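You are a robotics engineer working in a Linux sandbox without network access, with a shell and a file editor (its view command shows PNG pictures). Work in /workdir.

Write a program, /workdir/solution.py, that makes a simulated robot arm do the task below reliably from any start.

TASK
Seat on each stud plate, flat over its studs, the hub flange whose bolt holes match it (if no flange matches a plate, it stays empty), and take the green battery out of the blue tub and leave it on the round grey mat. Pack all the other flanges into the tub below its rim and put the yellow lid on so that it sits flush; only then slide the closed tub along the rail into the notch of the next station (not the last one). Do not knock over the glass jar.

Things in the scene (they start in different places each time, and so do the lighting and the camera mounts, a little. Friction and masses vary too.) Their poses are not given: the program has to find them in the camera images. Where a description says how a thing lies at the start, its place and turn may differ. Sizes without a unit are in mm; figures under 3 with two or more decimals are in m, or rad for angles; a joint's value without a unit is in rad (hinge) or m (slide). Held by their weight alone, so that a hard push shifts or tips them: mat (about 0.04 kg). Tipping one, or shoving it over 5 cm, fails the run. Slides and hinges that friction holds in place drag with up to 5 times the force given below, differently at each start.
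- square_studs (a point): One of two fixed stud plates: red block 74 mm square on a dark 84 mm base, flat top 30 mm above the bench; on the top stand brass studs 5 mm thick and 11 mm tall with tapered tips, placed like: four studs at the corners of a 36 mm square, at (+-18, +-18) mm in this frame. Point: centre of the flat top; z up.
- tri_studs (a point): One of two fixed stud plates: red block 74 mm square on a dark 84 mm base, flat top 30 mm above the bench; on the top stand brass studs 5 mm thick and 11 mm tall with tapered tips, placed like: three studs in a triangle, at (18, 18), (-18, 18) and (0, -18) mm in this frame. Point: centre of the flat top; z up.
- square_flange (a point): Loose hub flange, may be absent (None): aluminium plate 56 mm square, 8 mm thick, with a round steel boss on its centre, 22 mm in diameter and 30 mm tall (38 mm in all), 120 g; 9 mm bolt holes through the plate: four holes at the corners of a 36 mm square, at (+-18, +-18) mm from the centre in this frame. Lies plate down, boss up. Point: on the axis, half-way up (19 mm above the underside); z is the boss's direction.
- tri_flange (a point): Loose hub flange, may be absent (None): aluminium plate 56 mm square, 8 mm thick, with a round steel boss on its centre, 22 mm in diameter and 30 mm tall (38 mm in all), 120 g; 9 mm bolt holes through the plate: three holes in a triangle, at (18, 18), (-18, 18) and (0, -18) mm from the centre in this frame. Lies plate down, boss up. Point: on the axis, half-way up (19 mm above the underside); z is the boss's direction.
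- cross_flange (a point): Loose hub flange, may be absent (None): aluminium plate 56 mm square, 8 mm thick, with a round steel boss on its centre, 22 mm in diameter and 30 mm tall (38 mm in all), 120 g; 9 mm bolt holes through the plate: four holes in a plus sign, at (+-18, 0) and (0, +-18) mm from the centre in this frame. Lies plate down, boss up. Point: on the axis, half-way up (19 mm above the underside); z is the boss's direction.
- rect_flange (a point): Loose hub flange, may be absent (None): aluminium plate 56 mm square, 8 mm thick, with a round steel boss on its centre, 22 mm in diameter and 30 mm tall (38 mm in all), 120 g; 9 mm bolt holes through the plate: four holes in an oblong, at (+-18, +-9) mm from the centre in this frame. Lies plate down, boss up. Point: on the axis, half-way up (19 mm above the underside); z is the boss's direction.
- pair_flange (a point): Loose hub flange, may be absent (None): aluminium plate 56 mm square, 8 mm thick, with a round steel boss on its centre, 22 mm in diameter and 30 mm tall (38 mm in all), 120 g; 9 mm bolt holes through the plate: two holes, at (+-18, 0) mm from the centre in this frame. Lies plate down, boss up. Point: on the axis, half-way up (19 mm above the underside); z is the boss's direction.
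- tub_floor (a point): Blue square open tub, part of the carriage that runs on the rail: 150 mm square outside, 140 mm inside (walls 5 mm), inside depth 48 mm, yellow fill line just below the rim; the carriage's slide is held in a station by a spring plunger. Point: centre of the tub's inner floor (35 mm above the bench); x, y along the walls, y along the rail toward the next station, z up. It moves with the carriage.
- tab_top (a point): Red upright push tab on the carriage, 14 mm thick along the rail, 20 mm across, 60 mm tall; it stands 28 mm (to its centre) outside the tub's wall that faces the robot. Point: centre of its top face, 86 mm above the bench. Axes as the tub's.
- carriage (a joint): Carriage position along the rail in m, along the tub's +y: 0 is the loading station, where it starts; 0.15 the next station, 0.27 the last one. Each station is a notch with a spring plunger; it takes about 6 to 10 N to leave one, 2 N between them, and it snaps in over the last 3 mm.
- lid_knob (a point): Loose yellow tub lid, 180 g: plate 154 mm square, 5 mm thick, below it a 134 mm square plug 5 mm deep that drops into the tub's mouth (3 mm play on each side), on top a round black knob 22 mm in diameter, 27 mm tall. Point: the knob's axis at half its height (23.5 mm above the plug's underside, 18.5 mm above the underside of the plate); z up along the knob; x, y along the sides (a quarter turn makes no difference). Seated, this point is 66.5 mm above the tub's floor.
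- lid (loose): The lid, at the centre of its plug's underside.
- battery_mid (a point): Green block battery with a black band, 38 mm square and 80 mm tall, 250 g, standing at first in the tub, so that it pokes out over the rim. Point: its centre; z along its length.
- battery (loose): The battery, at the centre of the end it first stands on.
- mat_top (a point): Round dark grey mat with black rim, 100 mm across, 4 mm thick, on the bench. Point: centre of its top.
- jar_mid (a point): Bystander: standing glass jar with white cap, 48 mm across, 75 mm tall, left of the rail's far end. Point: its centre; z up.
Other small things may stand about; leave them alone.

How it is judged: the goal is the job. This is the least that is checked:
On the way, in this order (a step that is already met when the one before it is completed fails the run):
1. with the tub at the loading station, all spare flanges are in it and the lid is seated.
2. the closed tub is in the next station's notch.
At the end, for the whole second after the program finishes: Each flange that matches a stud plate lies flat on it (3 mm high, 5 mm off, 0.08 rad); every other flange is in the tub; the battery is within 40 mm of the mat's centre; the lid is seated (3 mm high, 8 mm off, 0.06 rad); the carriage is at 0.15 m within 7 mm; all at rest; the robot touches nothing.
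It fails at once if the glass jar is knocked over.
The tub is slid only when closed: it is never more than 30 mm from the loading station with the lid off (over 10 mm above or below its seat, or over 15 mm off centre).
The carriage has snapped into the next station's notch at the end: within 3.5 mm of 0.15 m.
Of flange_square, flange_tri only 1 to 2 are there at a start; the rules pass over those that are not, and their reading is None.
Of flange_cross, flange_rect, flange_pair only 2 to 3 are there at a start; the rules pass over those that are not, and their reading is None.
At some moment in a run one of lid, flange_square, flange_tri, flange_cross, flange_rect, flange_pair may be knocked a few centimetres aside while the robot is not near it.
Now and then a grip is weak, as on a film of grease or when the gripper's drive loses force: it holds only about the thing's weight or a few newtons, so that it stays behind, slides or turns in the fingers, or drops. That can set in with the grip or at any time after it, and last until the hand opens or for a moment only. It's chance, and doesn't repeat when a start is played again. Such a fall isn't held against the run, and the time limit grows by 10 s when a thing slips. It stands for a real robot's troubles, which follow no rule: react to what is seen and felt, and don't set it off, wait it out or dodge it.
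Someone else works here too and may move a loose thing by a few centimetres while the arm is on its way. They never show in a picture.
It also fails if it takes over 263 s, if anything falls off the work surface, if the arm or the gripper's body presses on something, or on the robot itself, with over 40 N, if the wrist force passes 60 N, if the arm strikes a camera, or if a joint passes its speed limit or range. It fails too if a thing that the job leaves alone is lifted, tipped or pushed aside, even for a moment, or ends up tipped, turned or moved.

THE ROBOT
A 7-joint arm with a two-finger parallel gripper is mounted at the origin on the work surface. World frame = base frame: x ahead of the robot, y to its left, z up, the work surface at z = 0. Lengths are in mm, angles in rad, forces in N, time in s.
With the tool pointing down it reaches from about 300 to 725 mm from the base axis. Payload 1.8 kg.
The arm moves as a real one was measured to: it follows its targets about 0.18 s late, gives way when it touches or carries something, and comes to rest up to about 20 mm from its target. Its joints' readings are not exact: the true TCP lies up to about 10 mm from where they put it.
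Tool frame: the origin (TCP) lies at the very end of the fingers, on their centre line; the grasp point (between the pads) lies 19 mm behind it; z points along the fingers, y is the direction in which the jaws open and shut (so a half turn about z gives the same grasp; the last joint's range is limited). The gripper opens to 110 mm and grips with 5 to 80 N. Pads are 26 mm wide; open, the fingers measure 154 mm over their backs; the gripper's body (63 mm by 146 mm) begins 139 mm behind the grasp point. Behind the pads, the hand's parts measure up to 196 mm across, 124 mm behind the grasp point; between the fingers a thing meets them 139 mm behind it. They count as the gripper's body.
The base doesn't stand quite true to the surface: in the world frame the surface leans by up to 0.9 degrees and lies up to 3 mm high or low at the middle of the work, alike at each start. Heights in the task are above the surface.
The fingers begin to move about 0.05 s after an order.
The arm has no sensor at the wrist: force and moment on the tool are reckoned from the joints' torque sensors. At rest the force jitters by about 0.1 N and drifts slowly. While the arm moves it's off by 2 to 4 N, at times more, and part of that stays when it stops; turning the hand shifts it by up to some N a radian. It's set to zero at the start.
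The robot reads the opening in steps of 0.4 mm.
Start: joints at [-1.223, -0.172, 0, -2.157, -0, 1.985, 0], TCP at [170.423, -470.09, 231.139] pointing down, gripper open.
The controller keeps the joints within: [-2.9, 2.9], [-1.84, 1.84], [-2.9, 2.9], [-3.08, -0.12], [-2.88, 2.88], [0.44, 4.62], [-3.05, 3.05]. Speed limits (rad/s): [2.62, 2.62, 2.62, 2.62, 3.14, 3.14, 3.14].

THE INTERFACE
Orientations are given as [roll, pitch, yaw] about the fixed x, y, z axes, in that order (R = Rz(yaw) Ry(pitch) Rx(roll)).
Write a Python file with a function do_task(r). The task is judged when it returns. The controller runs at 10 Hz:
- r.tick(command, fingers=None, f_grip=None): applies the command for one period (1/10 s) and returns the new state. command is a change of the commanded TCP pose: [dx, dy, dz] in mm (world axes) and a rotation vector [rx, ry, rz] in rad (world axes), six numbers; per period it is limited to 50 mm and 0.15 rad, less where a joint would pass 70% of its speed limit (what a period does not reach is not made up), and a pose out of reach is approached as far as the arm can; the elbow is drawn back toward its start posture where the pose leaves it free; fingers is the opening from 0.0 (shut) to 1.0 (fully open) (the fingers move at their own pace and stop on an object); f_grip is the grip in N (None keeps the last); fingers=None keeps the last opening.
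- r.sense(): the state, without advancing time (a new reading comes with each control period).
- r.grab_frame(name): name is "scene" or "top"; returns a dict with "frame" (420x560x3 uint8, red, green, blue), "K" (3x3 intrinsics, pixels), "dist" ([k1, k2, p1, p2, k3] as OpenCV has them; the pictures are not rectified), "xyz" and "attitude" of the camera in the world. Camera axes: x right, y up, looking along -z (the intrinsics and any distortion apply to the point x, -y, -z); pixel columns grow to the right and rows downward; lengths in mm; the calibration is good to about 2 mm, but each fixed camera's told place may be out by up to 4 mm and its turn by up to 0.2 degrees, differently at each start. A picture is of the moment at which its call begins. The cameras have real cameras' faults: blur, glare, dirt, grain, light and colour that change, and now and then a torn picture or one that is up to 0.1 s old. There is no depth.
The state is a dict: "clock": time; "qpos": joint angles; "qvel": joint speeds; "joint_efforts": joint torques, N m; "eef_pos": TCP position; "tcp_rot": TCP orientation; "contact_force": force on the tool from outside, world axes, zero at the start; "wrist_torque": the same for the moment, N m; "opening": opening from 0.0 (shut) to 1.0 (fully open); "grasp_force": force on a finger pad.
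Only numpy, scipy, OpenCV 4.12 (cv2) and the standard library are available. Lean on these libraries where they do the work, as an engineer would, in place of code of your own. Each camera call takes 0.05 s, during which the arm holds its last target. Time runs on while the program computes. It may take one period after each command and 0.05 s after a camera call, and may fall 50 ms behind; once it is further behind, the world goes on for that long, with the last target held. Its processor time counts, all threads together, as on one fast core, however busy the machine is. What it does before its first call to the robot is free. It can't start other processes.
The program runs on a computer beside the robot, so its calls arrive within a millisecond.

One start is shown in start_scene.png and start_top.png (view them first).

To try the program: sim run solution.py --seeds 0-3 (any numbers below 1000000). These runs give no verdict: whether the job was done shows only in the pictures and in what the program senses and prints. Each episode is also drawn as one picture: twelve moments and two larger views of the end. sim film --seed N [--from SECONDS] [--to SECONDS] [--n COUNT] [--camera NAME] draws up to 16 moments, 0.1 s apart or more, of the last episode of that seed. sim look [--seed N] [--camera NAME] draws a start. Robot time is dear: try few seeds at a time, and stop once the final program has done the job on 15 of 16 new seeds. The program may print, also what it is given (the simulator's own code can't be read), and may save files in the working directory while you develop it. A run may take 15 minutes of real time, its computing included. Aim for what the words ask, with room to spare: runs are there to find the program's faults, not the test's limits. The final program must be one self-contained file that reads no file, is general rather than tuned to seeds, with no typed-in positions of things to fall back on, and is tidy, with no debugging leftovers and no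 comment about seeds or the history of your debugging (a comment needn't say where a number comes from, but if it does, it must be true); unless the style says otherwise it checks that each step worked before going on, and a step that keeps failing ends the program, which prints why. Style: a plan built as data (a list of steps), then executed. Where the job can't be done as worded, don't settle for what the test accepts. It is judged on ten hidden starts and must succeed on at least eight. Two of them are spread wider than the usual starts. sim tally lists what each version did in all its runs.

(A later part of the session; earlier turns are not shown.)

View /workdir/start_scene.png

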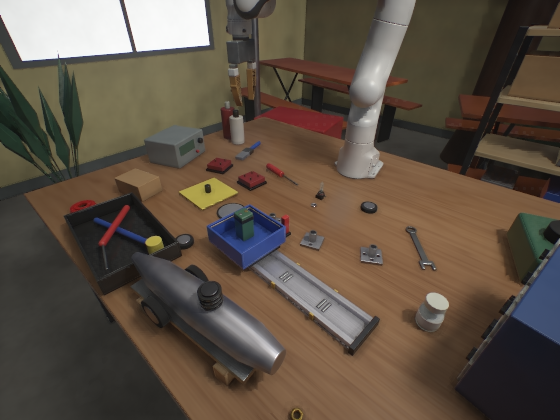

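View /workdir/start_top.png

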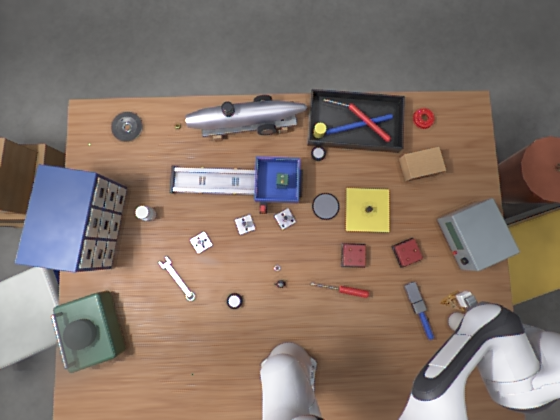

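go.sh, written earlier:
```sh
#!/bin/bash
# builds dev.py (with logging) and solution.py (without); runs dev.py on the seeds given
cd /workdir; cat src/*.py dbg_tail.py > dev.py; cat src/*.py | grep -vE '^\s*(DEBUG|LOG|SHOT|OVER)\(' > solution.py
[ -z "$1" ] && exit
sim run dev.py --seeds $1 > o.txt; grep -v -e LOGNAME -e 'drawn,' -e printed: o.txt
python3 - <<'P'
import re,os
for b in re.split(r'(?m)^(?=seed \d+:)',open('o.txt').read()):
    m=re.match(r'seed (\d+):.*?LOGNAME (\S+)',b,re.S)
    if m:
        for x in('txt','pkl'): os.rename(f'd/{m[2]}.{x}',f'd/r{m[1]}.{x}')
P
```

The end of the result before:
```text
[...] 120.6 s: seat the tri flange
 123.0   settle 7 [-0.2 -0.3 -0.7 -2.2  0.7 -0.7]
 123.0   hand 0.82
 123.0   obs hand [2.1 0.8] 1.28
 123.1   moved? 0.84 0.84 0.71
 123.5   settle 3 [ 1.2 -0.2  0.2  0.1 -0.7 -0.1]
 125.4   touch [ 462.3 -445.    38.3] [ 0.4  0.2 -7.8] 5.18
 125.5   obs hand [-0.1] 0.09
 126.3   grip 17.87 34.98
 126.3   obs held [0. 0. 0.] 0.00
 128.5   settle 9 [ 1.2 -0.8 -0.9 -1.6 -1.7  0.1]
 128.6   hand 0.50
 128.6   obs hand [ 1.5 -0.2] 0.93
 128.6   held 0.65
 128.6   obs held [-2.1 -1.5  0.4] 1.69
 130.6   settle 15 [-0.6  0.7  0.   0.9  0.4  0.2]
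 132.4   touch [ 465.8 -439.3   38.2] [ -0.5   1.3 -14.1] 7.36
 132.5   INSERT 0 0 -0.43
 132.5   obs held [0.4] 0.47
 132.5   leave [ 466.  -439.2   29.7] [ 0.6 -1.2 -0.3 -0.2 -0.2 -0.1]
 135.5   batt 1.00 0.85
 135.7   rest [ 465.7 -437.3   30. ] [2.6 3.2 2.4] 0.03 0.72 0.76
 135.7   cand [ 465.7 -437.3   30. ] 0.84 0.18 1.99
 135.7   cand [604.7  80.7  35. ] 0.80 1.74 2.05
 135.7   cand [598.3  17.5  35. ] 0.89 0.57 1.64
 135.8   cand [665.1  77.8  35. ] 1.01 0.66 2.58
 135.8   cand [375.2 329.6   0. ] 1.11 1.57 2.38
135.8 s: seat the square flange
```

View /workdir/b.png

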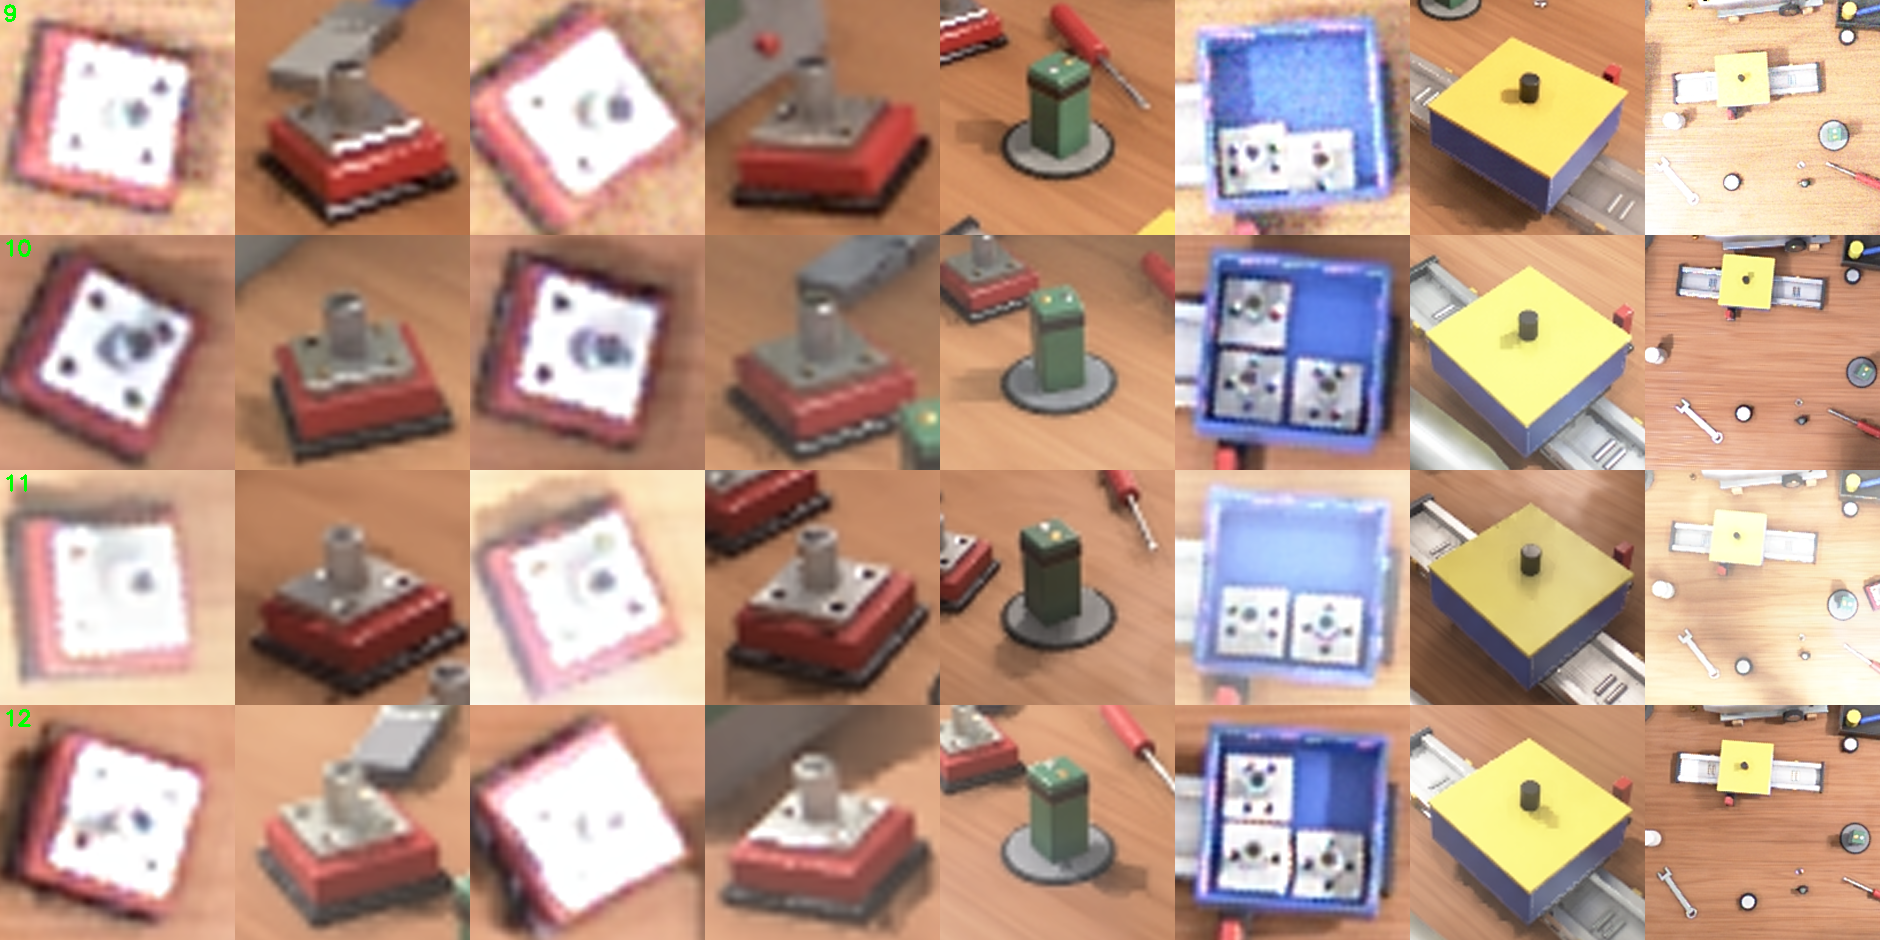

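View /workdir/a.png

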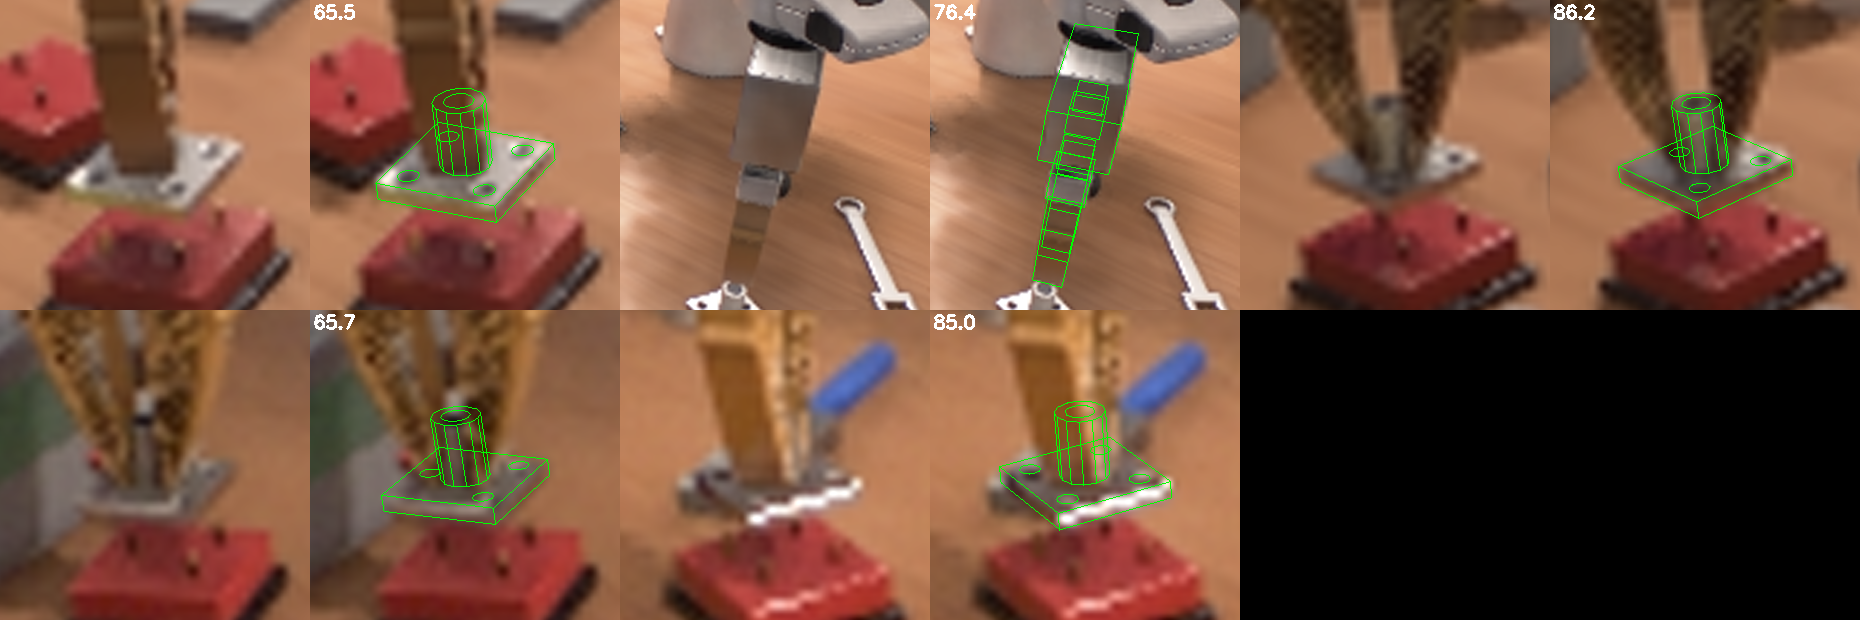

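```bash
cd /workdir; for s in 9 10 11 12; do awk '$1>3 && /batt/{n=0} $1>3 && /cand/{n++; if(n<=4) print $(NF-2)}' d/r$s.txt | sort | head -9 | tr '\n' ' '; echo; done
python3 - <<'E'
from ed import Ed
e=Ed('src/a_vision.py')
e.rep("[(1.5, 3), (46.5, 22), (84.5, 35), (119, 37.5)]","[(2, 3), (47.5, 22), (85.5, 35), (120, 37.5)]")
e.rep('-200, -158, "body"','-200, -159, "body"');e.rep("-158, -143,","-159, -144,");e.rep("-143, -119,","-144, -120,")
e=Ed('src/b_world.py')
e.rep("""        battery = self.follow("battery", self.loose["battery"])
        if is_battery(battery, self.views, covers):
""","""        battery = self.follow("battery", self.loose["battery"])
        unmoved = apart(battery.pos, self.loose["battery"].pos) < 5
        if contrast(battery, self.views, covers) > (0.65 if unmoved else 0.8):
""")
e.between("        options = []\n        for z in","    def find_tub",'''        options = []
        for z in (0.0, TUB_FLOOR):
            options += locate(BATTERY, self.views, "green", z + 77, oblong(38, 38), 3, base=z)
            for flat in locate(BATTERY, self.views, "green", z + 35, oblong(80, 38), 3,
                               period=np.pi):
                for side in (-1, 1):
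                    rot = flat.rot @ turn((0, side * QUARTER, 0))
                    foot = at_height(flat.pos, z + 19) - 40 * rot[:, 2]
                    options.append(Thing(BATTERY, foot, rot))
        found = []
        for option in options:
            if contrast(option, self.views, covers) > 0.5:
                option = fit(option, self.views, covers=covers)
                outline = contrast(option, self.views, covers)
                DEBUG('  batt', option.pos, option.tilt, option.match, outline)
                found += [replace(option, match=option.match + outline)] * int(outline > 0.6)
        return self.rest(best_of(found, "battery")[0], covers)

''')
e.between("def is_battery","def assign_patterns","")
e.rep("        self.loose, self.seen = {}, {}\n","        self.loose, self.seen = {}, {}\n        self.felt_seated = set()\n")
e.between("            flange = self.follow(name, expected)","        found = self.find_flanges",'''            if flange := self.follow_flange(name):
                self.loose[name] = flange
            else:
                lost.append(name)
''')
e.rep("""            expected = self.loose[name]
            if self.under_lid(expected):""","""            if self.under_lid(self.loose[name]):""")
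e.rep("    def find_lid(",'''    def follow_flange(self, name):
        """The flange near where it is expected, or None."""
        expected, covers = self.loose[name], self.covers(name)
        if name in self.felt_seated and contrast(expected, self.views, covers) > 0.6:
            return expected
        self.felt_seated.discard(name)
        flange = self.follow(name, expected)
        needed = 0.7 if apart(flange.pos, expected.pos) < 5 else 0.9
        return flange if self.flange_quality(flange, covers)[0] > needed else None

    def find_lid(''')
e=Ed('src/d_task.py')
e.rep("noise = [0.25 * pixel, 0.25 * pixel, 0.25 * pixel / radius]","noise = np.array([0.3, 0.45, 0.3 / radius]) * pixel")
e.rep("""                self.note_height(height)
                return self.leave(name, goal)
""","""                tips = self.arm.pose.pos[2] - goal.pos[2]
                self.note_height(height)
                self.leave(name, goal)
                return tips
""")
e.rep('''trying round about if it stays up."""''','''trying round about if it stays up.

        Returns how high the fingertips were above the seat.
        """''')
e.rep("""        self.carry(name, goal, STUD_HEIGHT + 20)
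        self.insert(name, goal, STUD_HEIGHT)
""","""        self.arm.line(at_height(self.arm.target.pos, self.clear_height(name) + 8))
        self.arm.settle(2.0)
        self.sight_held()
        self.carry(name, goal, STUD_HEIGHT + 20)
        if self.insert(name, goal, STUD_HEIGHT) < FLANGE_GRIP.point[2] + 3:
            self.world.loose[name] = goal
            self.world.felt_seated.add(name)
""")
E
cat > drop_tail.py <<'E'
_carry=Workcell.carry;_dropped=set();_rng=np.random.default_rng()
def carry(self,name,goal,above):
    key=name if name in('battery','lid') else name in STUDS
    if key in _dropped: return _carry(self,name,goal,above)
    _dropped.add(key);arm=self.arm
    def follow(path,limit=22):
        del arm.follow;n=int(len(path)*_rng.uniform(.4,.8));arm.follow(path[:n]);print('DROP',name,arm.pose.pos)
        arm.fingers=arm.opening+7;arm.follow(path[n:n+2]);arm.fingers=0.;arm.follow(path[n+2:]+path[-1:]*5)
    arm.follow=follow;_carry(self,name,goal,above)
Workcell.carry=carry
E
sed 's/src\/\*.py dbg_tail/src\/*.py drop_tail.py dbg_tail/' go.sh > gd.sh; bash gd.sh 19-21
```

```text
0.63 0.67 0.75 0.82 0.82 0.82 0.82 0.83 0.83 
0.29 0.78 0.79 0.80 0.93 0.93 0.94 1.01 1.01 
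0.24 0.93 0.94 0.94 0.94 0.95 0.95 0.95 0.96 
0.73 0.79 0.80 0.80 0.80 0.82 0.83 0.83 0.84 
seed 19: ran (19.05 s, 4.1 s of it while the program computed)
  peaks (forces smoothed over 0.04 s; joint_speed as a share of its limit): {'wrist_N': 3.73, 'joint_speed': 0.37}; upsets: ['flange_pair knocked at 11.9 s']
      2.2 s: put the battery on the mat
    DROP battery [493.   28.1 163.3]
             failed: it slipped out of the fingers
             looking again: cannot find the battery
             looking again: cannot find the battery
    Stopped: cannot find the battery
seed 20: ran (56.39 s, 6.24 s of it while the program computed)
  peaks (forces smoothed over 0.04 s; joint_speed as a share of its limit): {'wrist_N': 5.22, 'joint_speed': 0.47}; upsets: ['flange_cross was moved 26 mm at 47.0 s']
      1.9 s: put the battery on the mat
    DROP battery [683.3  -8.9 160.4]
             failed: it slipped out of the fingers
     13.8 s: put the battery on the mat
             failed: it slipped out of the fingers
     23.8 s: put the battery on the mat
     39.0 s: pack the pair flange
    DROP pair [554.9  24.2 120.2]
             failed: it slipped out of the fingers
             looking again: cannot find the pair flange
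             looking again: cannot find the pair flange
    Stopped: cannot find the pair flange
seed 21: ran (74.96 s, 4.71 s of it while the program computed)
  peaks (forces smoothed over 0.04 s; joint_speed as a share of its limit): {'wrist_N': 6.13, 'joint_speed': 0.45}; upsets: ['lid knocked at 39.1 s']
      2.2 s: put the battery on the mat
    DROP battery [611.3  62.4 160.8]
             failed: it slipped out of the fingers
     14.4 s: put the battery on the mat
     30.0 s: put the battery on the mat
     44.7 s: put the battery on the mat
     59.1 s: put the battery on the mat
    Stopped: could not put the battery on the mat in 5 tries
3 run
```

```bash
cd /workdir; cat > at.py <<'E'
import sys,pickle
from geo import *
R=[];n=465
for a in sys.argv[1:]:
    s,t,x,y,w=a.split(',');L,S,O=pickle.load(open(f'd/r{s}.pkl','rb'));i=min((i for i,v in enumerate(S[:-1]) if v[1]=='top'),key=lambda i:abs(S[i][0]-float(t)));p=np.array([float(x),float(y),30])
    for c in(0,1):
        cam=Cam(S[i+c][2]);u=cam.proj(p);k=n/(float(w)*cam.K[0,0]/np.linalg.norm(p-cam.p))
        R.append(cv2.warpAffine(S[i+c][2]['frame'],np.array([[k,0,n/2-k*u[0]],[0,k,n/2-k*u[1]]]),(n,n),flags=cv2.INTER_CUBIC))
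R+=[R[0]*0]*(-len(R)%4);cv2.imwrite('a.png',np.vstack([np.hstack(R[i:i+4]) for i in range(0,len(R),4)])[...,::-1])
E
python3 at.py 19,15,480,20,380 20,14,680,0,300 20,55,600,30,380 21,14,560,20,380 21,30,513,-30,300 21,45,513,-30,300; grep -h -e batt -e rest d/r19.txt | head -12;  grep -v -e cand -e settle d/r21.txt | sed -n 12,70p; for s in 19 20 21; do cp d/r$s.pkl d/rD$s.pkl; done
```

View /workdir/a.png

```text
  2.2 s: put the battery on the mat
DROP battery [493.   28.1 163.3]
  14.8   rest [665.6 124.4  35. ] [-4.2  0.8 -0.1] 0.15 0.34 0.00
  15.1   batt [497.8 -88.4   0. ] 0.00 0.78 0.57
  15.2   batt [495.6 -86.6  35. ] 0.00 0.45 0.49
         looking again: cannot find the battery
  15.9   rest [ 494.6 -168.9    0. ] [ 0.4  1.  -0.2] 0.05 0.04 0.07
  16.2   rest [665.5 124.3  35. ] [-4.3  0.9  0. ] 0.15 0.34 0.00
  16.5   batt [497.9 -88.5   0. ] 0.00 0.77 0.58
         looking again: cannot find the battery
  17.2   rest [ 494.7 -168.8    0. ] [0.4 0.6 0.1] 0.03 0.04 0.06
  17.4   rest [665.4 124.3  35. ] [-4.2  1.1  0.2] 0.15 0.35 0.00
  13.6   rest [640.1 120.5  35. ] [-2.6 -0.1 -3.3] 0.03 0.26 0.00
  13.9   batt [726.  -20.6  19. ] 1.57 0.71 0.96
  13.9   batt [647.  -21.2  19. ] 1.57 0.87 0.97
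  14.0   batt [271.3 634.6  19. ] 1.57 0.25 0.53
  14.1   batt [199.2 604.1  19. ] 1.57 0.37 0.47
  14.1   batt [684.4 -18.5  35. ] 0.00 0.30 0.62
  14.2   batt [718.6 -23.2  54. ] 1.57 0.21 0.64
  14.2   batt [638.9 -18.5  54. ] 1.57 0.29 0.66
  14.3   rest [647.  -21.2  19. ] [-0.3 -0.8  0. ] 0.02 0.87 0.87
 14.4 s: put the battery on the mat
  18.2   hand 0.74
  18.2   obs hand [0.1 0.7] 0.33
  18.2   moved? 0.96 0.95 0.08
  20.8   grip 35.74 39.97
  20.8   obs held [0. 0. 0.] 0.00
  23.9   hand 0.71
  23.9   obs hand [1.1 0.6] 0.65
  26.0   touch [503.1 -23.9  12.8] [ 0.1 -0.4 -5.1] 6.90
  26.1   obs held [1.4] 0.65
  26.1   leave [463.8 -24.9  22.8] [-0.1  0.3 -0.2  0.2  0.  -0.1]
  30.0   rest [465.1 -22.7  23. ] [-0.5 -0.2 -1.3] 0.02 0.69 0.67
 30.0 s: put the battery on the mat
  33.4   hand 0.67
  33.4   obs hand [0.1 0.6] 0.38
  33.5   moved? 0.93 0.92 0.26
  35.9   grip 35.74 39.96
  35.9   obs held [0. 0. 0.] 0.00
  38.4   hand 0.72
  38.4   obs hand [0.6 0.7] 0.60
  40.4   touch [503.6 -24.5  14.2] [ 0.2  0.1 -4.3] 7.74
  40.5   obs held [0.1] 0.07
  40.5   leave [463.7 -26.   23. ] [-0.3 -0.1 -0.  -0.1 -0.   0. ]
  44.5   rest [ 599.9 -324.     0. ] [ 0.  -0.2 -0.9] 0.02 0.92 0.92
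  44.6   rest [463.4 -24.   23. ] [-0.6 -0.4 -1.5] 0.01 0.65 0.65
 44.7 s: put the battery on the mat
  48.0   hand 0.77
  48.0   obs hand [0.4 0.7] 0.52
  48.1   moved? 0.92 0.92 0.20
  50.4   grip 35.74 39.95
  50.4   obs held [0. 0. 0.] 0.00
  53.0   hand 0.71
  53.0   obs hand [0.3 0.2] 0.22
  55.0   touch [503.7 -24.2  14.1] [ 0.2  0.  -4.3] 8.59
  55.1   obs held [0.2] 0.09
  55.1   leave [463.7 -26.6  23. ] [-0.2 -0.  -0.  -0.1 -0.  -0. ]
  59.0   rest [463.1 -25.   23. ] [-0.4 -0.2 -1.3] 0.02 0.63 0.63
 59.1 s: put the battery on the mat
  62.5   hand 0.74
  62.5   obs hand [0.1 0.5] 0.33
  62.5   moved? 0.92 0.92 0.06
  64.9   grip 35.74 39.95
  64.9   obs held [0. 0. 0.] 0.00
  67.5   hand 0.73
  67.5   obs hand [0.1 0.1] 0.08
  69.5   touch [503.6 -23.7  13.5] [ 0.2 -0.1 -4.4] 6.37
  69.6   obs held [0.1] 0.06
  69.6   leave [463.8 -27.2  23. ] [-0.2  0.1 -0.  -0.1 -0.1 -0. ]
  73.5   rest [463.2 -25.4  23. ] [-0.6 -0.5 -1.5] 0.02 0.60 0.60
Stopped: could not put the battery on the mat in 5 tries
```

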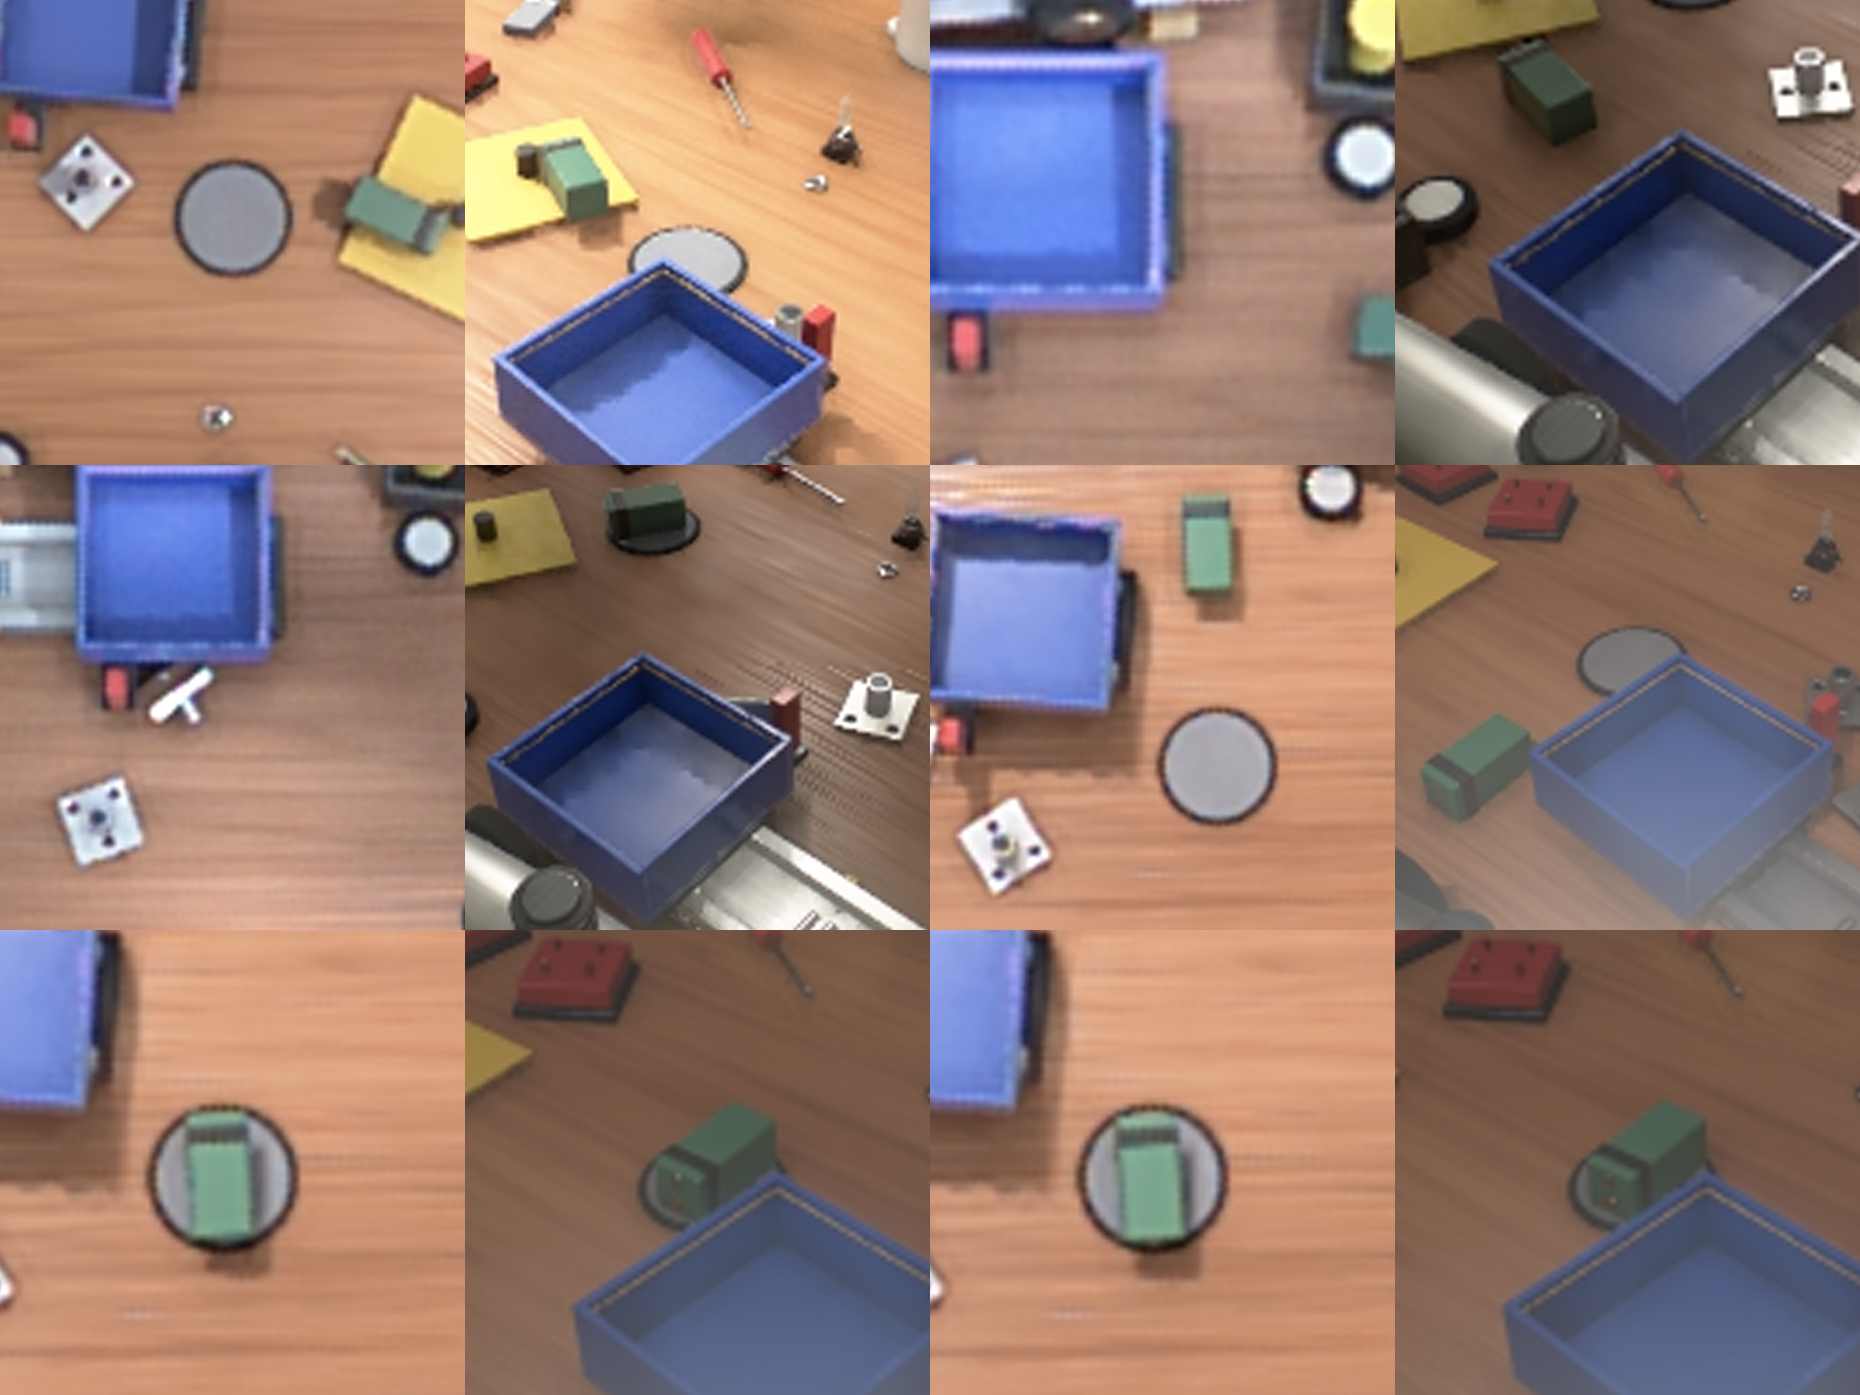

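```bash
cd /workdir; python3 - <<'E'
import pickle,numpy as np
for s,a,b in((11,98,101),(12,25,28),(12,75,78),(20,19,22)):
    L,S,O=pickle.load(open(f'd/r{s}.pkl','rb'));print(s,[(round(l[2][2]),round(l[5]),round(l[6])) for l in L if a<l[0]<b and l[6]>0.5][-14:])
from ed import Ed
e=Ed('src/a_vision.py')
e.rep("FEWEST_FLANGES = 3\n","FEWEST_FLANGES = 3\nFLANGE_ON_SIDE = QUARTER + np.arctan2(28 - 11, 30)  # Resting on its plate's edge and its boss.\n")
e.rep("""    def local(self, point):""","""    @property
    def corners(self):
        return self.point(self.shape.points)

    def local(self, point):""")
e=Ed('src/b_world.py')
e.rep("        self.views = views\n        self.loose, self.seen","        self.views = self.earlier = views\n        self.loose, self.seen")
e.between("        options = []\n        for z in","    def find_tub",'''        return self.find_dropped("battery", "green", QUARTER)

    def find_dropped(self, name, colour, lean):
        """A thing that lies somewhere new, upright or fallen over by the given lean."""
        area, covers, top = Map(), self.covers(name), self.views[0].camera
        views = [new._replace(backdrop=old.image) for new, old in zip(self.views, self.earlier)]
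        now, then = (area.colour(view, 30, colour) for view in (views[0], self.earlier[0]))
        turns = [about_z(k * np.pi / 10) @ turn((0, tip, 0))
                 for tip, count in ((0, 5), (lean, 20)) for k in range(count)]

        def posed(spot, rot, floor):
            thing = replace(self.loose[name], pos=np.zeros(3), rot=rot)
            low, high = thing.corners.min(0), thing.corners.max(0)
            middle = top.along_ray(at_height(spot, 30), floor + (high - low)[2] / 2)
            return replace(thing, pos=middle - (low + high) / 2)

        found = []
        for _, spot, _ in area.search(now - 0.7 * then, disc(44), period=0, count=3, least=0.1):
            if not in_reach(spot):
                continue
            patch = Patch(views[0], posed(spot, turns[0], 0), covers, margin=8)
            likely = sorted(turns, key=lambda rot: patch.misfit(posed(spot, rot, 0)))[:4]
            if patch.misfit(posed(spot, likely[0], 0)) < 0.8 * patch.misfit():
                found += [fit(posed(spot, rot, floor), views, covers=covers, rounds=6)
                          for rot in likely for floor in (0, 12, TUB_FLOOR)]
        DEBUG('  dropped', np.sort([100 * thing.match for thing in found])[::-1])
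        best, = best_of([thing for thing in found if thing.match > 0.45], name)
        return self.rest(best, covers)

    def free_spot(self):
        """The middle of the widest bare patch of bench within easy reach."""
        area = Map()
        image = area.lay(self.views[0], 0)
        bare = cv2.absdiff(cv2.blur(image, (3, 3)), cv2.medianBlur(image, 51)).max(2) < 30
        bare &= np.linalg.norm(area.xy - self.tub.pos[:2], axis=2) > 110
        room = cv2.distanceTransform(bare.astype(np.uint8), cv2.DIST_L2, 5)
        room *= (np.abs(np.linalg.norm(area.xy, axis=2) - 490) < 130) & (area.xy[..., 0] > 300)
        return at_height(area.xy.reshape(-1, 2)[room.argmax()], 0)

''')
e.between("        found = self.find_flanges(lost","\n\ndef assign_patterns",'''        found = self.find_flanges(lost, sure=True) if lost else {}
        self.loose.update(found)
        for name in set(lost) - set(found):
            flange = self.find_dropped(name, "grey", FLANGE_ON_SIDE)
            self.loose[name] = self.with_holes_turned(flange)
        self.tub = self.find_tub()
        self.seen, self.earlier = dict(self.loose), views
''')
e.rep("""        return flange if self.flange_quality(flange, covers)[0] > needed else None
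""",'''        if self.flange_quality(flange, covers)[0] < needed:
            return None
        return self.with_holes_turned(flange) if apart(flange.pos, expected.pos) > 5 else flange

    def with_holes_turned(self, flange):
        """The flange, in the quarter turn in which its holes are seen."""
        return pattern_scores(replace(flange, shape=BLANK_FLANGE), {flange.kind: flange.shape},
                              self.views, self.covers(flange.kind))[0][1]
''')
e.rep("        needed = len(kinds) if sure else FEWEST_FLANGES\n","")
e.rep("def find_flanges(self, kinds, sure):","def find_flanges(self, kinds, needed=0):")
e.rep("for flanges; sure says that all these kinds are known to be there.","for upright flanges; doubtful ones only make up the needed number.")
e.rep("list(PATTERNS), sure=False","list(PATTERNS), FEWEST_FLANGES");e.rep("lost, sure=True","lost")
e.rep("self.rest(flange, covers) if sure else fit(","fit(")
e.rep("        self.loose.update(found)\n","        self.loose.update({name: self.rest(found[name], self.covers(*lost)) for name in found})\n")
e=Ed('src/d_task.py')
e.rep("        goals = [goal_on_mat(about_z(k * np.pi / 8) @ rot) for k in range(16)]\n","""        goals = [goal_on_mat(about_z(k * np.pi / 8) @ rot) for k in range(16)]
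        goals = [goal for goal in goals if apart(goal.pos, world.mat.pos) < 27]
""")
e.rep("BATTERY_GRIP =","FLANGE_EDGE_GRIP = Grip((0, 0, 4), 56.0, 30.0, False)\nBATTERY_GRIP =")
e.between('        if name == "battery" and seen.tilt','        elif name == "battery"','''        if seen.tilt > FALLEN:
            axis = seen.rot[:, 2]
            yaws = bearing(axis) + np.array([0, np.pi])
            if name == "battery":
                tip = seen.point((0, 0, 40)) - 10 * UP
            else:
                tip = tip + 20 * (UP - axis * axis[2]) / np.sin(seen.tilt) - 9 * UP
''')
e.rep("lying = battery.tilt > 0.8","lying = battery.tilt > FALLEN")
e.rep("TRAVEL_HEIGHT = TAB_TOP + 20\n","TRAVEL_HEIGHT = TAB_TOP + 20\nFALLEN = 0.9  # A thing that leans more than this has fallen over.\n")
e.rep("""            self.feel_for_ledge(tip)
""","""            on_support = np.isclose(seen.pos[2], self.world.support(seen.pos))
            self.feel_for_ledge(tip, noise=0.6 if on_support else 3.0)
""")
e.rep("def feel_for_ledge(self, tip)","def feel_for_ledge(self, tip, noise)");e.rep("height - arm.pose.pos[2], [0.6]","height - arm.pose.pos[2], [noise]")
e.rep("    # ---- the steps of the job",'''    def stand_up(self, name):
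        """Take a flange that lies on its side to a bare spot and roll it over its lower edge."""
        arm, flange, spot = self.arm, self.world.loose[name], self.world.free_spot()
        goals = []
        for k in range(8):
            goal = replace(flange, pos=spot, rot=about_z(k * np.pi / 4) @ flange.rot)
            goals.append(goal.moved(-goal.corners[:, 2].min() * FREE[2]))
        goal = self.pick(name, FLANGE_EDGE_GRIP, goals)
        self.carry(name, goal, 15)
        self.lower(goal)

        arm.grip = 5.0  # Light enough for the plate to pivot between the pads.
        start, back = arm.target, -about_z(bearing(goal.rot[:, 2]))[:, 0]
        angles = goal.tilt + (0.6 - goal.tilt) * np.r_[0, ease(2.0)]
        arc = 48 * (np.outer(np.cos(angles), back) + np.outer(np.sin(angles), UP))
        for offset in arc - arc[0] - 9 * UP:
            arm.step(Pose(start.pos + offset, start.rot), FREE[[0, 1, 3, 4, 5]])
        arm.let_go()

    # ---- the steps of the job''')
e.rep("""    def pack(self, name):
        world = self.world
""","""    def upright(self, name):
        return self.world.loose[name].tilt < FALLEN

    def pack(self, name):
        world = self.world
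""")
e.rep("""    plan += [Step(f"pack""","""    plan += [Step(f"stand the {name} flange up", Workcell.stand_up, Workcell.upright, (name,))
             for name in world.flanges]
    plan += [Step(f"pack""")
import re,glob
for f in glob.glob('src/*.py'):
    s=open(f).read();s=re.sub(r'\b(?!self\b)(\w+)\.point\(\1\.shape\.points\)',r'\1.corners',s);open(f,'w').write(s)
E
cat > t10.py <<'E'
import t2
from t2 import *
t2.DEBUG=lambda *a: print(*a) if a[0]=='  dropped' else 0
T=[]
for s,last in(('D19',16),('D20',56),('D21',15)):
    L,S,O=pickle.load(open(f'd/r{s}.pkl','rb'));V=[View(Camera.told(f),f['frame']) for _,_,f in S[:2]];W=World(V)
    for i in [i for i,x in enumerate(S[:-1]) if x[1]=='top' and x[0]<last][1:]:
        U=[View(v.camera,S[i+k][2]['frame']) for k,v in enumerate(V)];old=dict(W.loose);t0=time.time()
        try: W.update(U)
        except StepFailed as e: print('FAIL',e)
        for n,t in W.loose.items():
            if apart(t.pos,old[n].pos)>5: print(s,S[i][0],n,t.pos,t.tilt,time.time()-t0,W.free_spot());T+=[tile(v,t) for v in U]
sheet(T,8)
E
OMP_NUM_THREADS=1 python3 t10.py
```

View /workdir/a.png

```text
11 [(11, 44, 2), (11, 44, 2), (11, 44, 2), (11, 44, 2), (11, 17, 45), (11, 17, 45), (12, 17, 45), (17, 17, 45), (29, 17, 46), (50, 18, 13)]
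12 [(7, 44, 4), (8, 21, 4), (9, 21, 3), (13, 21, 4), (21, 20, 4), (36, 18, 3)]
12 [(8, 44, 2), (8, 22, 3), (9, 22, 1), (11, 21, 2), (18, 21, 3), (30, 20, 3)]
20 [(11, 37, 18), (11, 37, 18), (15, 36, 18), (24, 36, 18), (39, 29, 4)]
  dropped [63.49 62.9  62.12 50.19 43.11 39.69 31.88  0.    0.    0.    0.   -1.21]
D19 14.3 battery [ 507.29 -128.74   31.  ] 1.5707963267948966 1.733637809753418 [ 301. -267.    0.]
D19 14.3 pair [437.11 262.26   0.  ] 0.0 1.7610342502593994 [ 301. -267.    0.]
  dropped []
FAIL cannot find the battery
  dropped [  52.26   50.13   48.67   48.57   48.26   42.28   24.85   13.33   12.74    8.12    7.33   -2.03   -4.44   -7.19  -11.41  -11.58  -18.32  -19.82  -20.66  -38.65 -180.4  -210.3  -237.06 -268.14]
D20 12.65 battery [ 613.17 -185.08   31.  ] 1.5707963267948966 1.6207549571990967 [301. 507.   0.]
  dropped [ -46.91  -47.95  -68.4   -88.64  -97.37  -99.16 -101.61 -103.44 -104.45 -121.31 -132.86 -171.99]
FAIL cannot find the battery
  dropped [ -43.86  -44.65  -45.03  -45.79  -48.88  -63.64  -88.02 -127.98 -132.43 -133.02 -170.64 -231.05]
FAIL cannot find the battery
  dropped [  44.9    44.29   36.92   35.99   32.76   31.3    29.48   28.47  -41.4   -43.81  -47.84  -48.54  -48.71  -49.8   -50.17  -66.14  -68.    -85.98 -116.77 -127.14 -130.39 -146.82 -160.22 -185.83]
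FAIL cannot find the battery
  dropped [ -44.47  -49.46  -49.81  -49.98  -50.07  -52.54  -67.14  -68.85 -119.25 -130.11 -131.06 -161.98]
FAIL cannot find the battery
  dropped [  44.13   43.43   43.02   33.98   32.91   32.77   32.31   31.    -13.7   -37.92  -43.66  -44.96  -45.3   -46.65  -49.6   -52.39  -59.68  -65.76  -93.23 -102.65 -127.97 -129.96 -133.76 -161.97]
FAIL cannot find the battery
  dropped [ 49.37  48.13  33.53  33.08  32.63  27.99  24.69  14.47  14.02   9.63   8.55   6.03   3.49  -2.4   -2.5   -4.54  -9.84 -10.68 -20.62 -20.8  -24.96 -41.89 -44.38 -88.03]
D21 13.1083 battery [705.3  -19.89  19.  ] 1.5707963267948966 1.5574336051940918 [301. 522.   0.]
numpy/_core/fromnumeric.py:3860: RuntimeWarning: Mean of empty slice.
  return _methods._mean(a, axis=axis, dtype=dtype,
numpy/_core/_methods.py:144: RuntimeWarning: invalid value encountered in scalar divide
  ret = ret.dtype.type(ret / rcount)
<string>:342: RuntimeWarning: Mean of empty slice.
```

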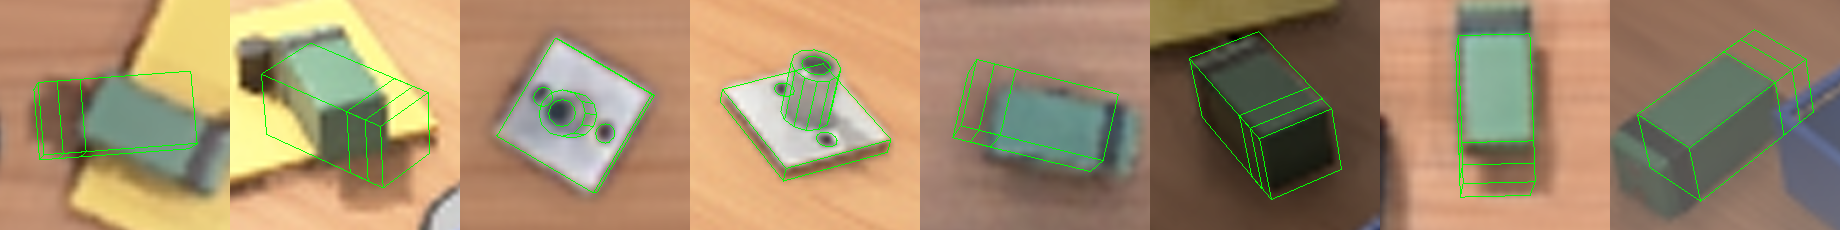

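```bash
cd /workdir; python3 - <<'E'
from ed import Ed
e=Ed('src/a_vision.py')
e.rep("return self.pos + ray * (z - self.pos[2]) / ray[2]","return self.pos + ray * (z - self.pos[2]) / ray[..., 2:]")
e=Ed('src/b_world.py')
e.between("        area, covers, top = Map(), self.covers(name)","    def free_spot",'''        covers, top = self.covers(*self.loose), self.views[0].camera
        both = [new._replace(backdrop=old.image) for new, old in zip(self.views, self.earlier)]
        turns = [about_z(k * np.pi / 10) @ turn((0, tip, 0))
                 for tip, count in ((0, 5), (lean, 20)) for k in range(count)]

        def novelty(area):
            now, then = (area.lay(views[0], 30) for views in (self.views, self.earlier))
            change = ramp(cv2.absdiff(now, then).max(2), 10, 40)
            return change * (0.35 + 0.65 * colour_score(now, colour))

        def on_floor(thing, floor):
            middle = thing.corners.mean(0)
            height = middle[2] - thing.corners[:, 2].min() + floor
            return replace(thing, pos=thing.pos + top.along_ray(middle, height) - middle)

        bench, found = Map(), []
        for _, spot, _ in bench.search(novelty(bench), disc(44), period=0, count=2, least=0.1):
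            near, guesses = Map(spot, (100, 100)), []
            score = novelty(near)
            for rot in turns:
                thing = replace(self.loose[name], pos=spot, rot=rot)
                thing.pos = 2 * spot - at_height(thing.corners.mean(0), thing.corners[:, 2].min())
                outline = top.along_ray(thing.corners, 30)[:, :2] - spot[:2]
                hull = cv2.convexHull(outline.astype(np.float32))[:, 0]
                thing.pos += near.search(score, hull, period=0, least=-1)[0][1] - spot
                guesses.append(fit(thing, self.views[:1], covers=covers, rounds=2))
            found += [fit(on_floor(guess, floor), self.views, covers=covers)
                      for guess in best_of(guesses, name, 5) for floor in (0, 10, TUB_FLOOR)]
        for thing in found:
            novel = fit(thing, both, covers=covers, rounds=1).match
            thing.match = thing.match + contrast(thing, self.views, covers) - (novel < 0.15)
        DEBUG('  dropped', np.sort([100 * thing.match for thing in found])[::-1][:8])
        best, = best_of([t for t in found if t.match > 0.9 and in_reach(t.pos)], name)
        return self.rest(best, covers)

''')
e.rep('''        covers = self.covers("battery")
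        battery = self.follow''','''        covers = self.covers(*self.loose)
        battery = self.follow''')
e.rep("""        return things + [thing for name, thing in self.loose.items() if name not in but]""","""        return things + [thing for name, thing in self.loose.items() if name not in (*but, "lid")]""")
E
OMP_NUM_THREADS=1 python3 t10.py
```

View /workdir/a.png

```text
  dropped [157.25 157.25 157.04 157.04 153.49 153.4  139.93 138.84]
D19 14.3 battery [512.14 -75.33  29.  ] 1.5707963267948966 3.079077959060669 [ 301. -267.    0.]
D19 14.3 pair [437.11 262.26   0.  ] 0.0 3.1051278114318848 [ 301. -267.    0.]
  dropped [159.5  159.5  157.95 157.95 148.38 148.38 147.71 147.71]
D20 12.65 battery [ 621.12 -123.53   19.  ] 1.5707963267948966 2.5316720008850098 [301. 507.   0.]
D20 23.3083 battery [ 614.27 -122.94   19.  ] 1.5707963267948966 0.4746108055114746 [301. 510.   0.]
  dropped [34.32 33.91 31.58 20.63 20.35 18.48 18.06 14.33]
FAIL cannot find the battery
  dropped [30.37 26.25 26.17 16.75 16.22 15.43 12.87 12.66]
FAIL cannot find the battery
  dropped [34.   30.74 30.36 29.38 23.12 22.58 20.73 19.61]
FAIL cannot find the battery
  dropped [ 6.29  4.84  3.56  1.06 -0.99 -2.39 -2.7  -4.03]
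FAIL cannot find the battery
  dropped [183.8  183.8  183.71 183.71 183.63 167.49 167.49 151.65]
D21 13.1083 battery [646.99 -20.83  19.  ] 1.5707963267948966 2.5153748989105225 [301. 522.   0.]
```

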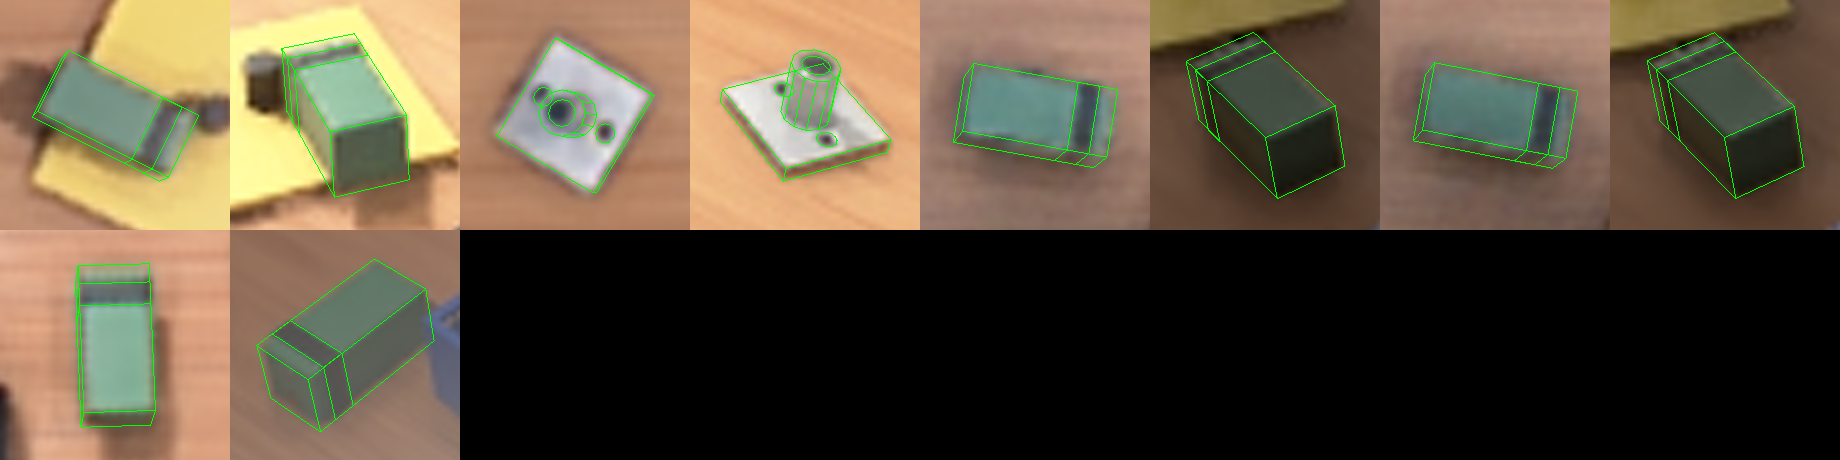

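```bash
cd /workdir; python3 - <<'E'
from ed import Ed
e=Ed('src/b_world.py')
e.between("        bare &= np","\n    def find_tub",'''        from_tub = np.linalg.norm(area.xy - self.tub.pos[:2], axis=2)
        room = cv2.distanceTransform(np.uint8(bare & (from_tub > 110)), cv2.DIST_L2, 5) * area.CELL
        room *= np.abs(np.linalg.norm(area.xy, axis=2) - 490) < 130
        merit = np.minimum(room, 80) - 0.05 * from_tub
        return at_height(area.xy.reshape(-1, 2)[merit.argmax()], 0)
''')
e.rep("The middle of the widest bare patch of bench within easy reach.","The middle of a wide bare patch of bench, within easy reach and not far from the tub.")
e.rep("            thing.match = thing.match + con","            DEBUG('  drop?', thing.pos, thing.tilt, thing.match, novel, contrast(thing, self.views, covers))\n            thing.match = thing.match + con")
E
sed -i "s/^t2.DEBUG=.*/t2.DEBUG=lambda *a: print(*[np.round(x,2) for x in a[1:]]) if a[0][:6]=='  drop' else 0/; s/(('D19',16),('D20',56),('D21',15))/(('D20',40),)/" t10.py; OMP_NUM_THREADS=1 python3 t10.py | tail -33; python3 at.py 20,24,480,-170,380 20,38,480,-170,380
```

View /workdir/a.png

```text
D20 23.3083 battery [ 614.27 -122.94   19.  ] 1.5707963267948966 0.5044329166412354 [574. 231.   0.]
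[206.75 728.3   19.  ] 1.57 0.72 -18.53 0.48
[209.76 720.87  29.  ] 1.57 0.54 -75.68 0.43
[211.34 709.56  54.  ] 1.57 0.47 -144.46 0.49
[228.25 668.73  -0.  ] 0.0 0.76 -15.82 0.58
[229.82 662.05  10.  ] 0.0 0.59 -46.69 0.48
[231.42 653.68  35.  ] 0.0 0.48 -173.13 0.56
[228.13 665.92  -0.  ] 0.0 0.74 -10.61 0.57
[228.   658.45  10.  ] 0.0 0.7 -59.19 0.48
[231.47 646.77  35.  ] 0.0 0.45 -255.84 0.52
[247.36 672.52  19.  ] 1.57 0.42 -183.41 0.43
[249.68 668.16  29.  ] 1.57 0.4 -162.8 0.43
[252.44 659.74  54.  ] 1.57 -0.15 -237.26 0.42
[228.1  669.28  -0.  ] 0.0 0.76 -17.34 0.59
[228.23 658.99  10.  ] 0.0 0.66 -89.0 0.48
[231.48 652.23  35.  ] 0.0 0.45 -204.14 0.54
[ 897.77 -412.08   -0.  ] 0.0 0.59 -38.93 0.42
[ 894.68 -407.78   10.  ] 0.0 0.29 -84.62 0.47
[ 883.55 -397.12   35.  ] 0.0 0.27 -136.18 0.4
[ 896.94 -412.06   -0.  ] 0.0 0.59 -40.08 0.42
[ 893.52 -407.51   10.  ] 0.0 0.31 -87.16 0.47
[ 883.5  -396.96   35.  ] 0.0 0.27 -136.48 0.39
[ 852.56 -427.06   19.  ] 1.57 0.57 -48.02 0.49
[ 851.41 -422.79   29.  ] 1.57 0.65 -47.0 0.55
[ 840.54 -411.63   54.  ] 1.57 0.44 -64.81 0.48
[ 932.08 -429.9    19.  ] 1.57 0.56 -49.55 0.48
[ 929.45 -424.89   29.  ] 1.57 0.65 -44.27 0.54
[ 920.14 -419.27   54.  ] 1.57 0.39 -72.16 0.48
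[ 900.91 -409.38   -0.  ] 0.0 0.53 -49.56 0.45
[ 894.74 -404.59   10.  ] 0.0 0.33 -82.46 0.47
[ 884.1  -392.26   35.  ] 0.0 0.23 -127.25 0.44
[34.32 33.91 31.58 20.63 20.35 18.48 18.06 14.33]
FAIL cannot find the battery
```

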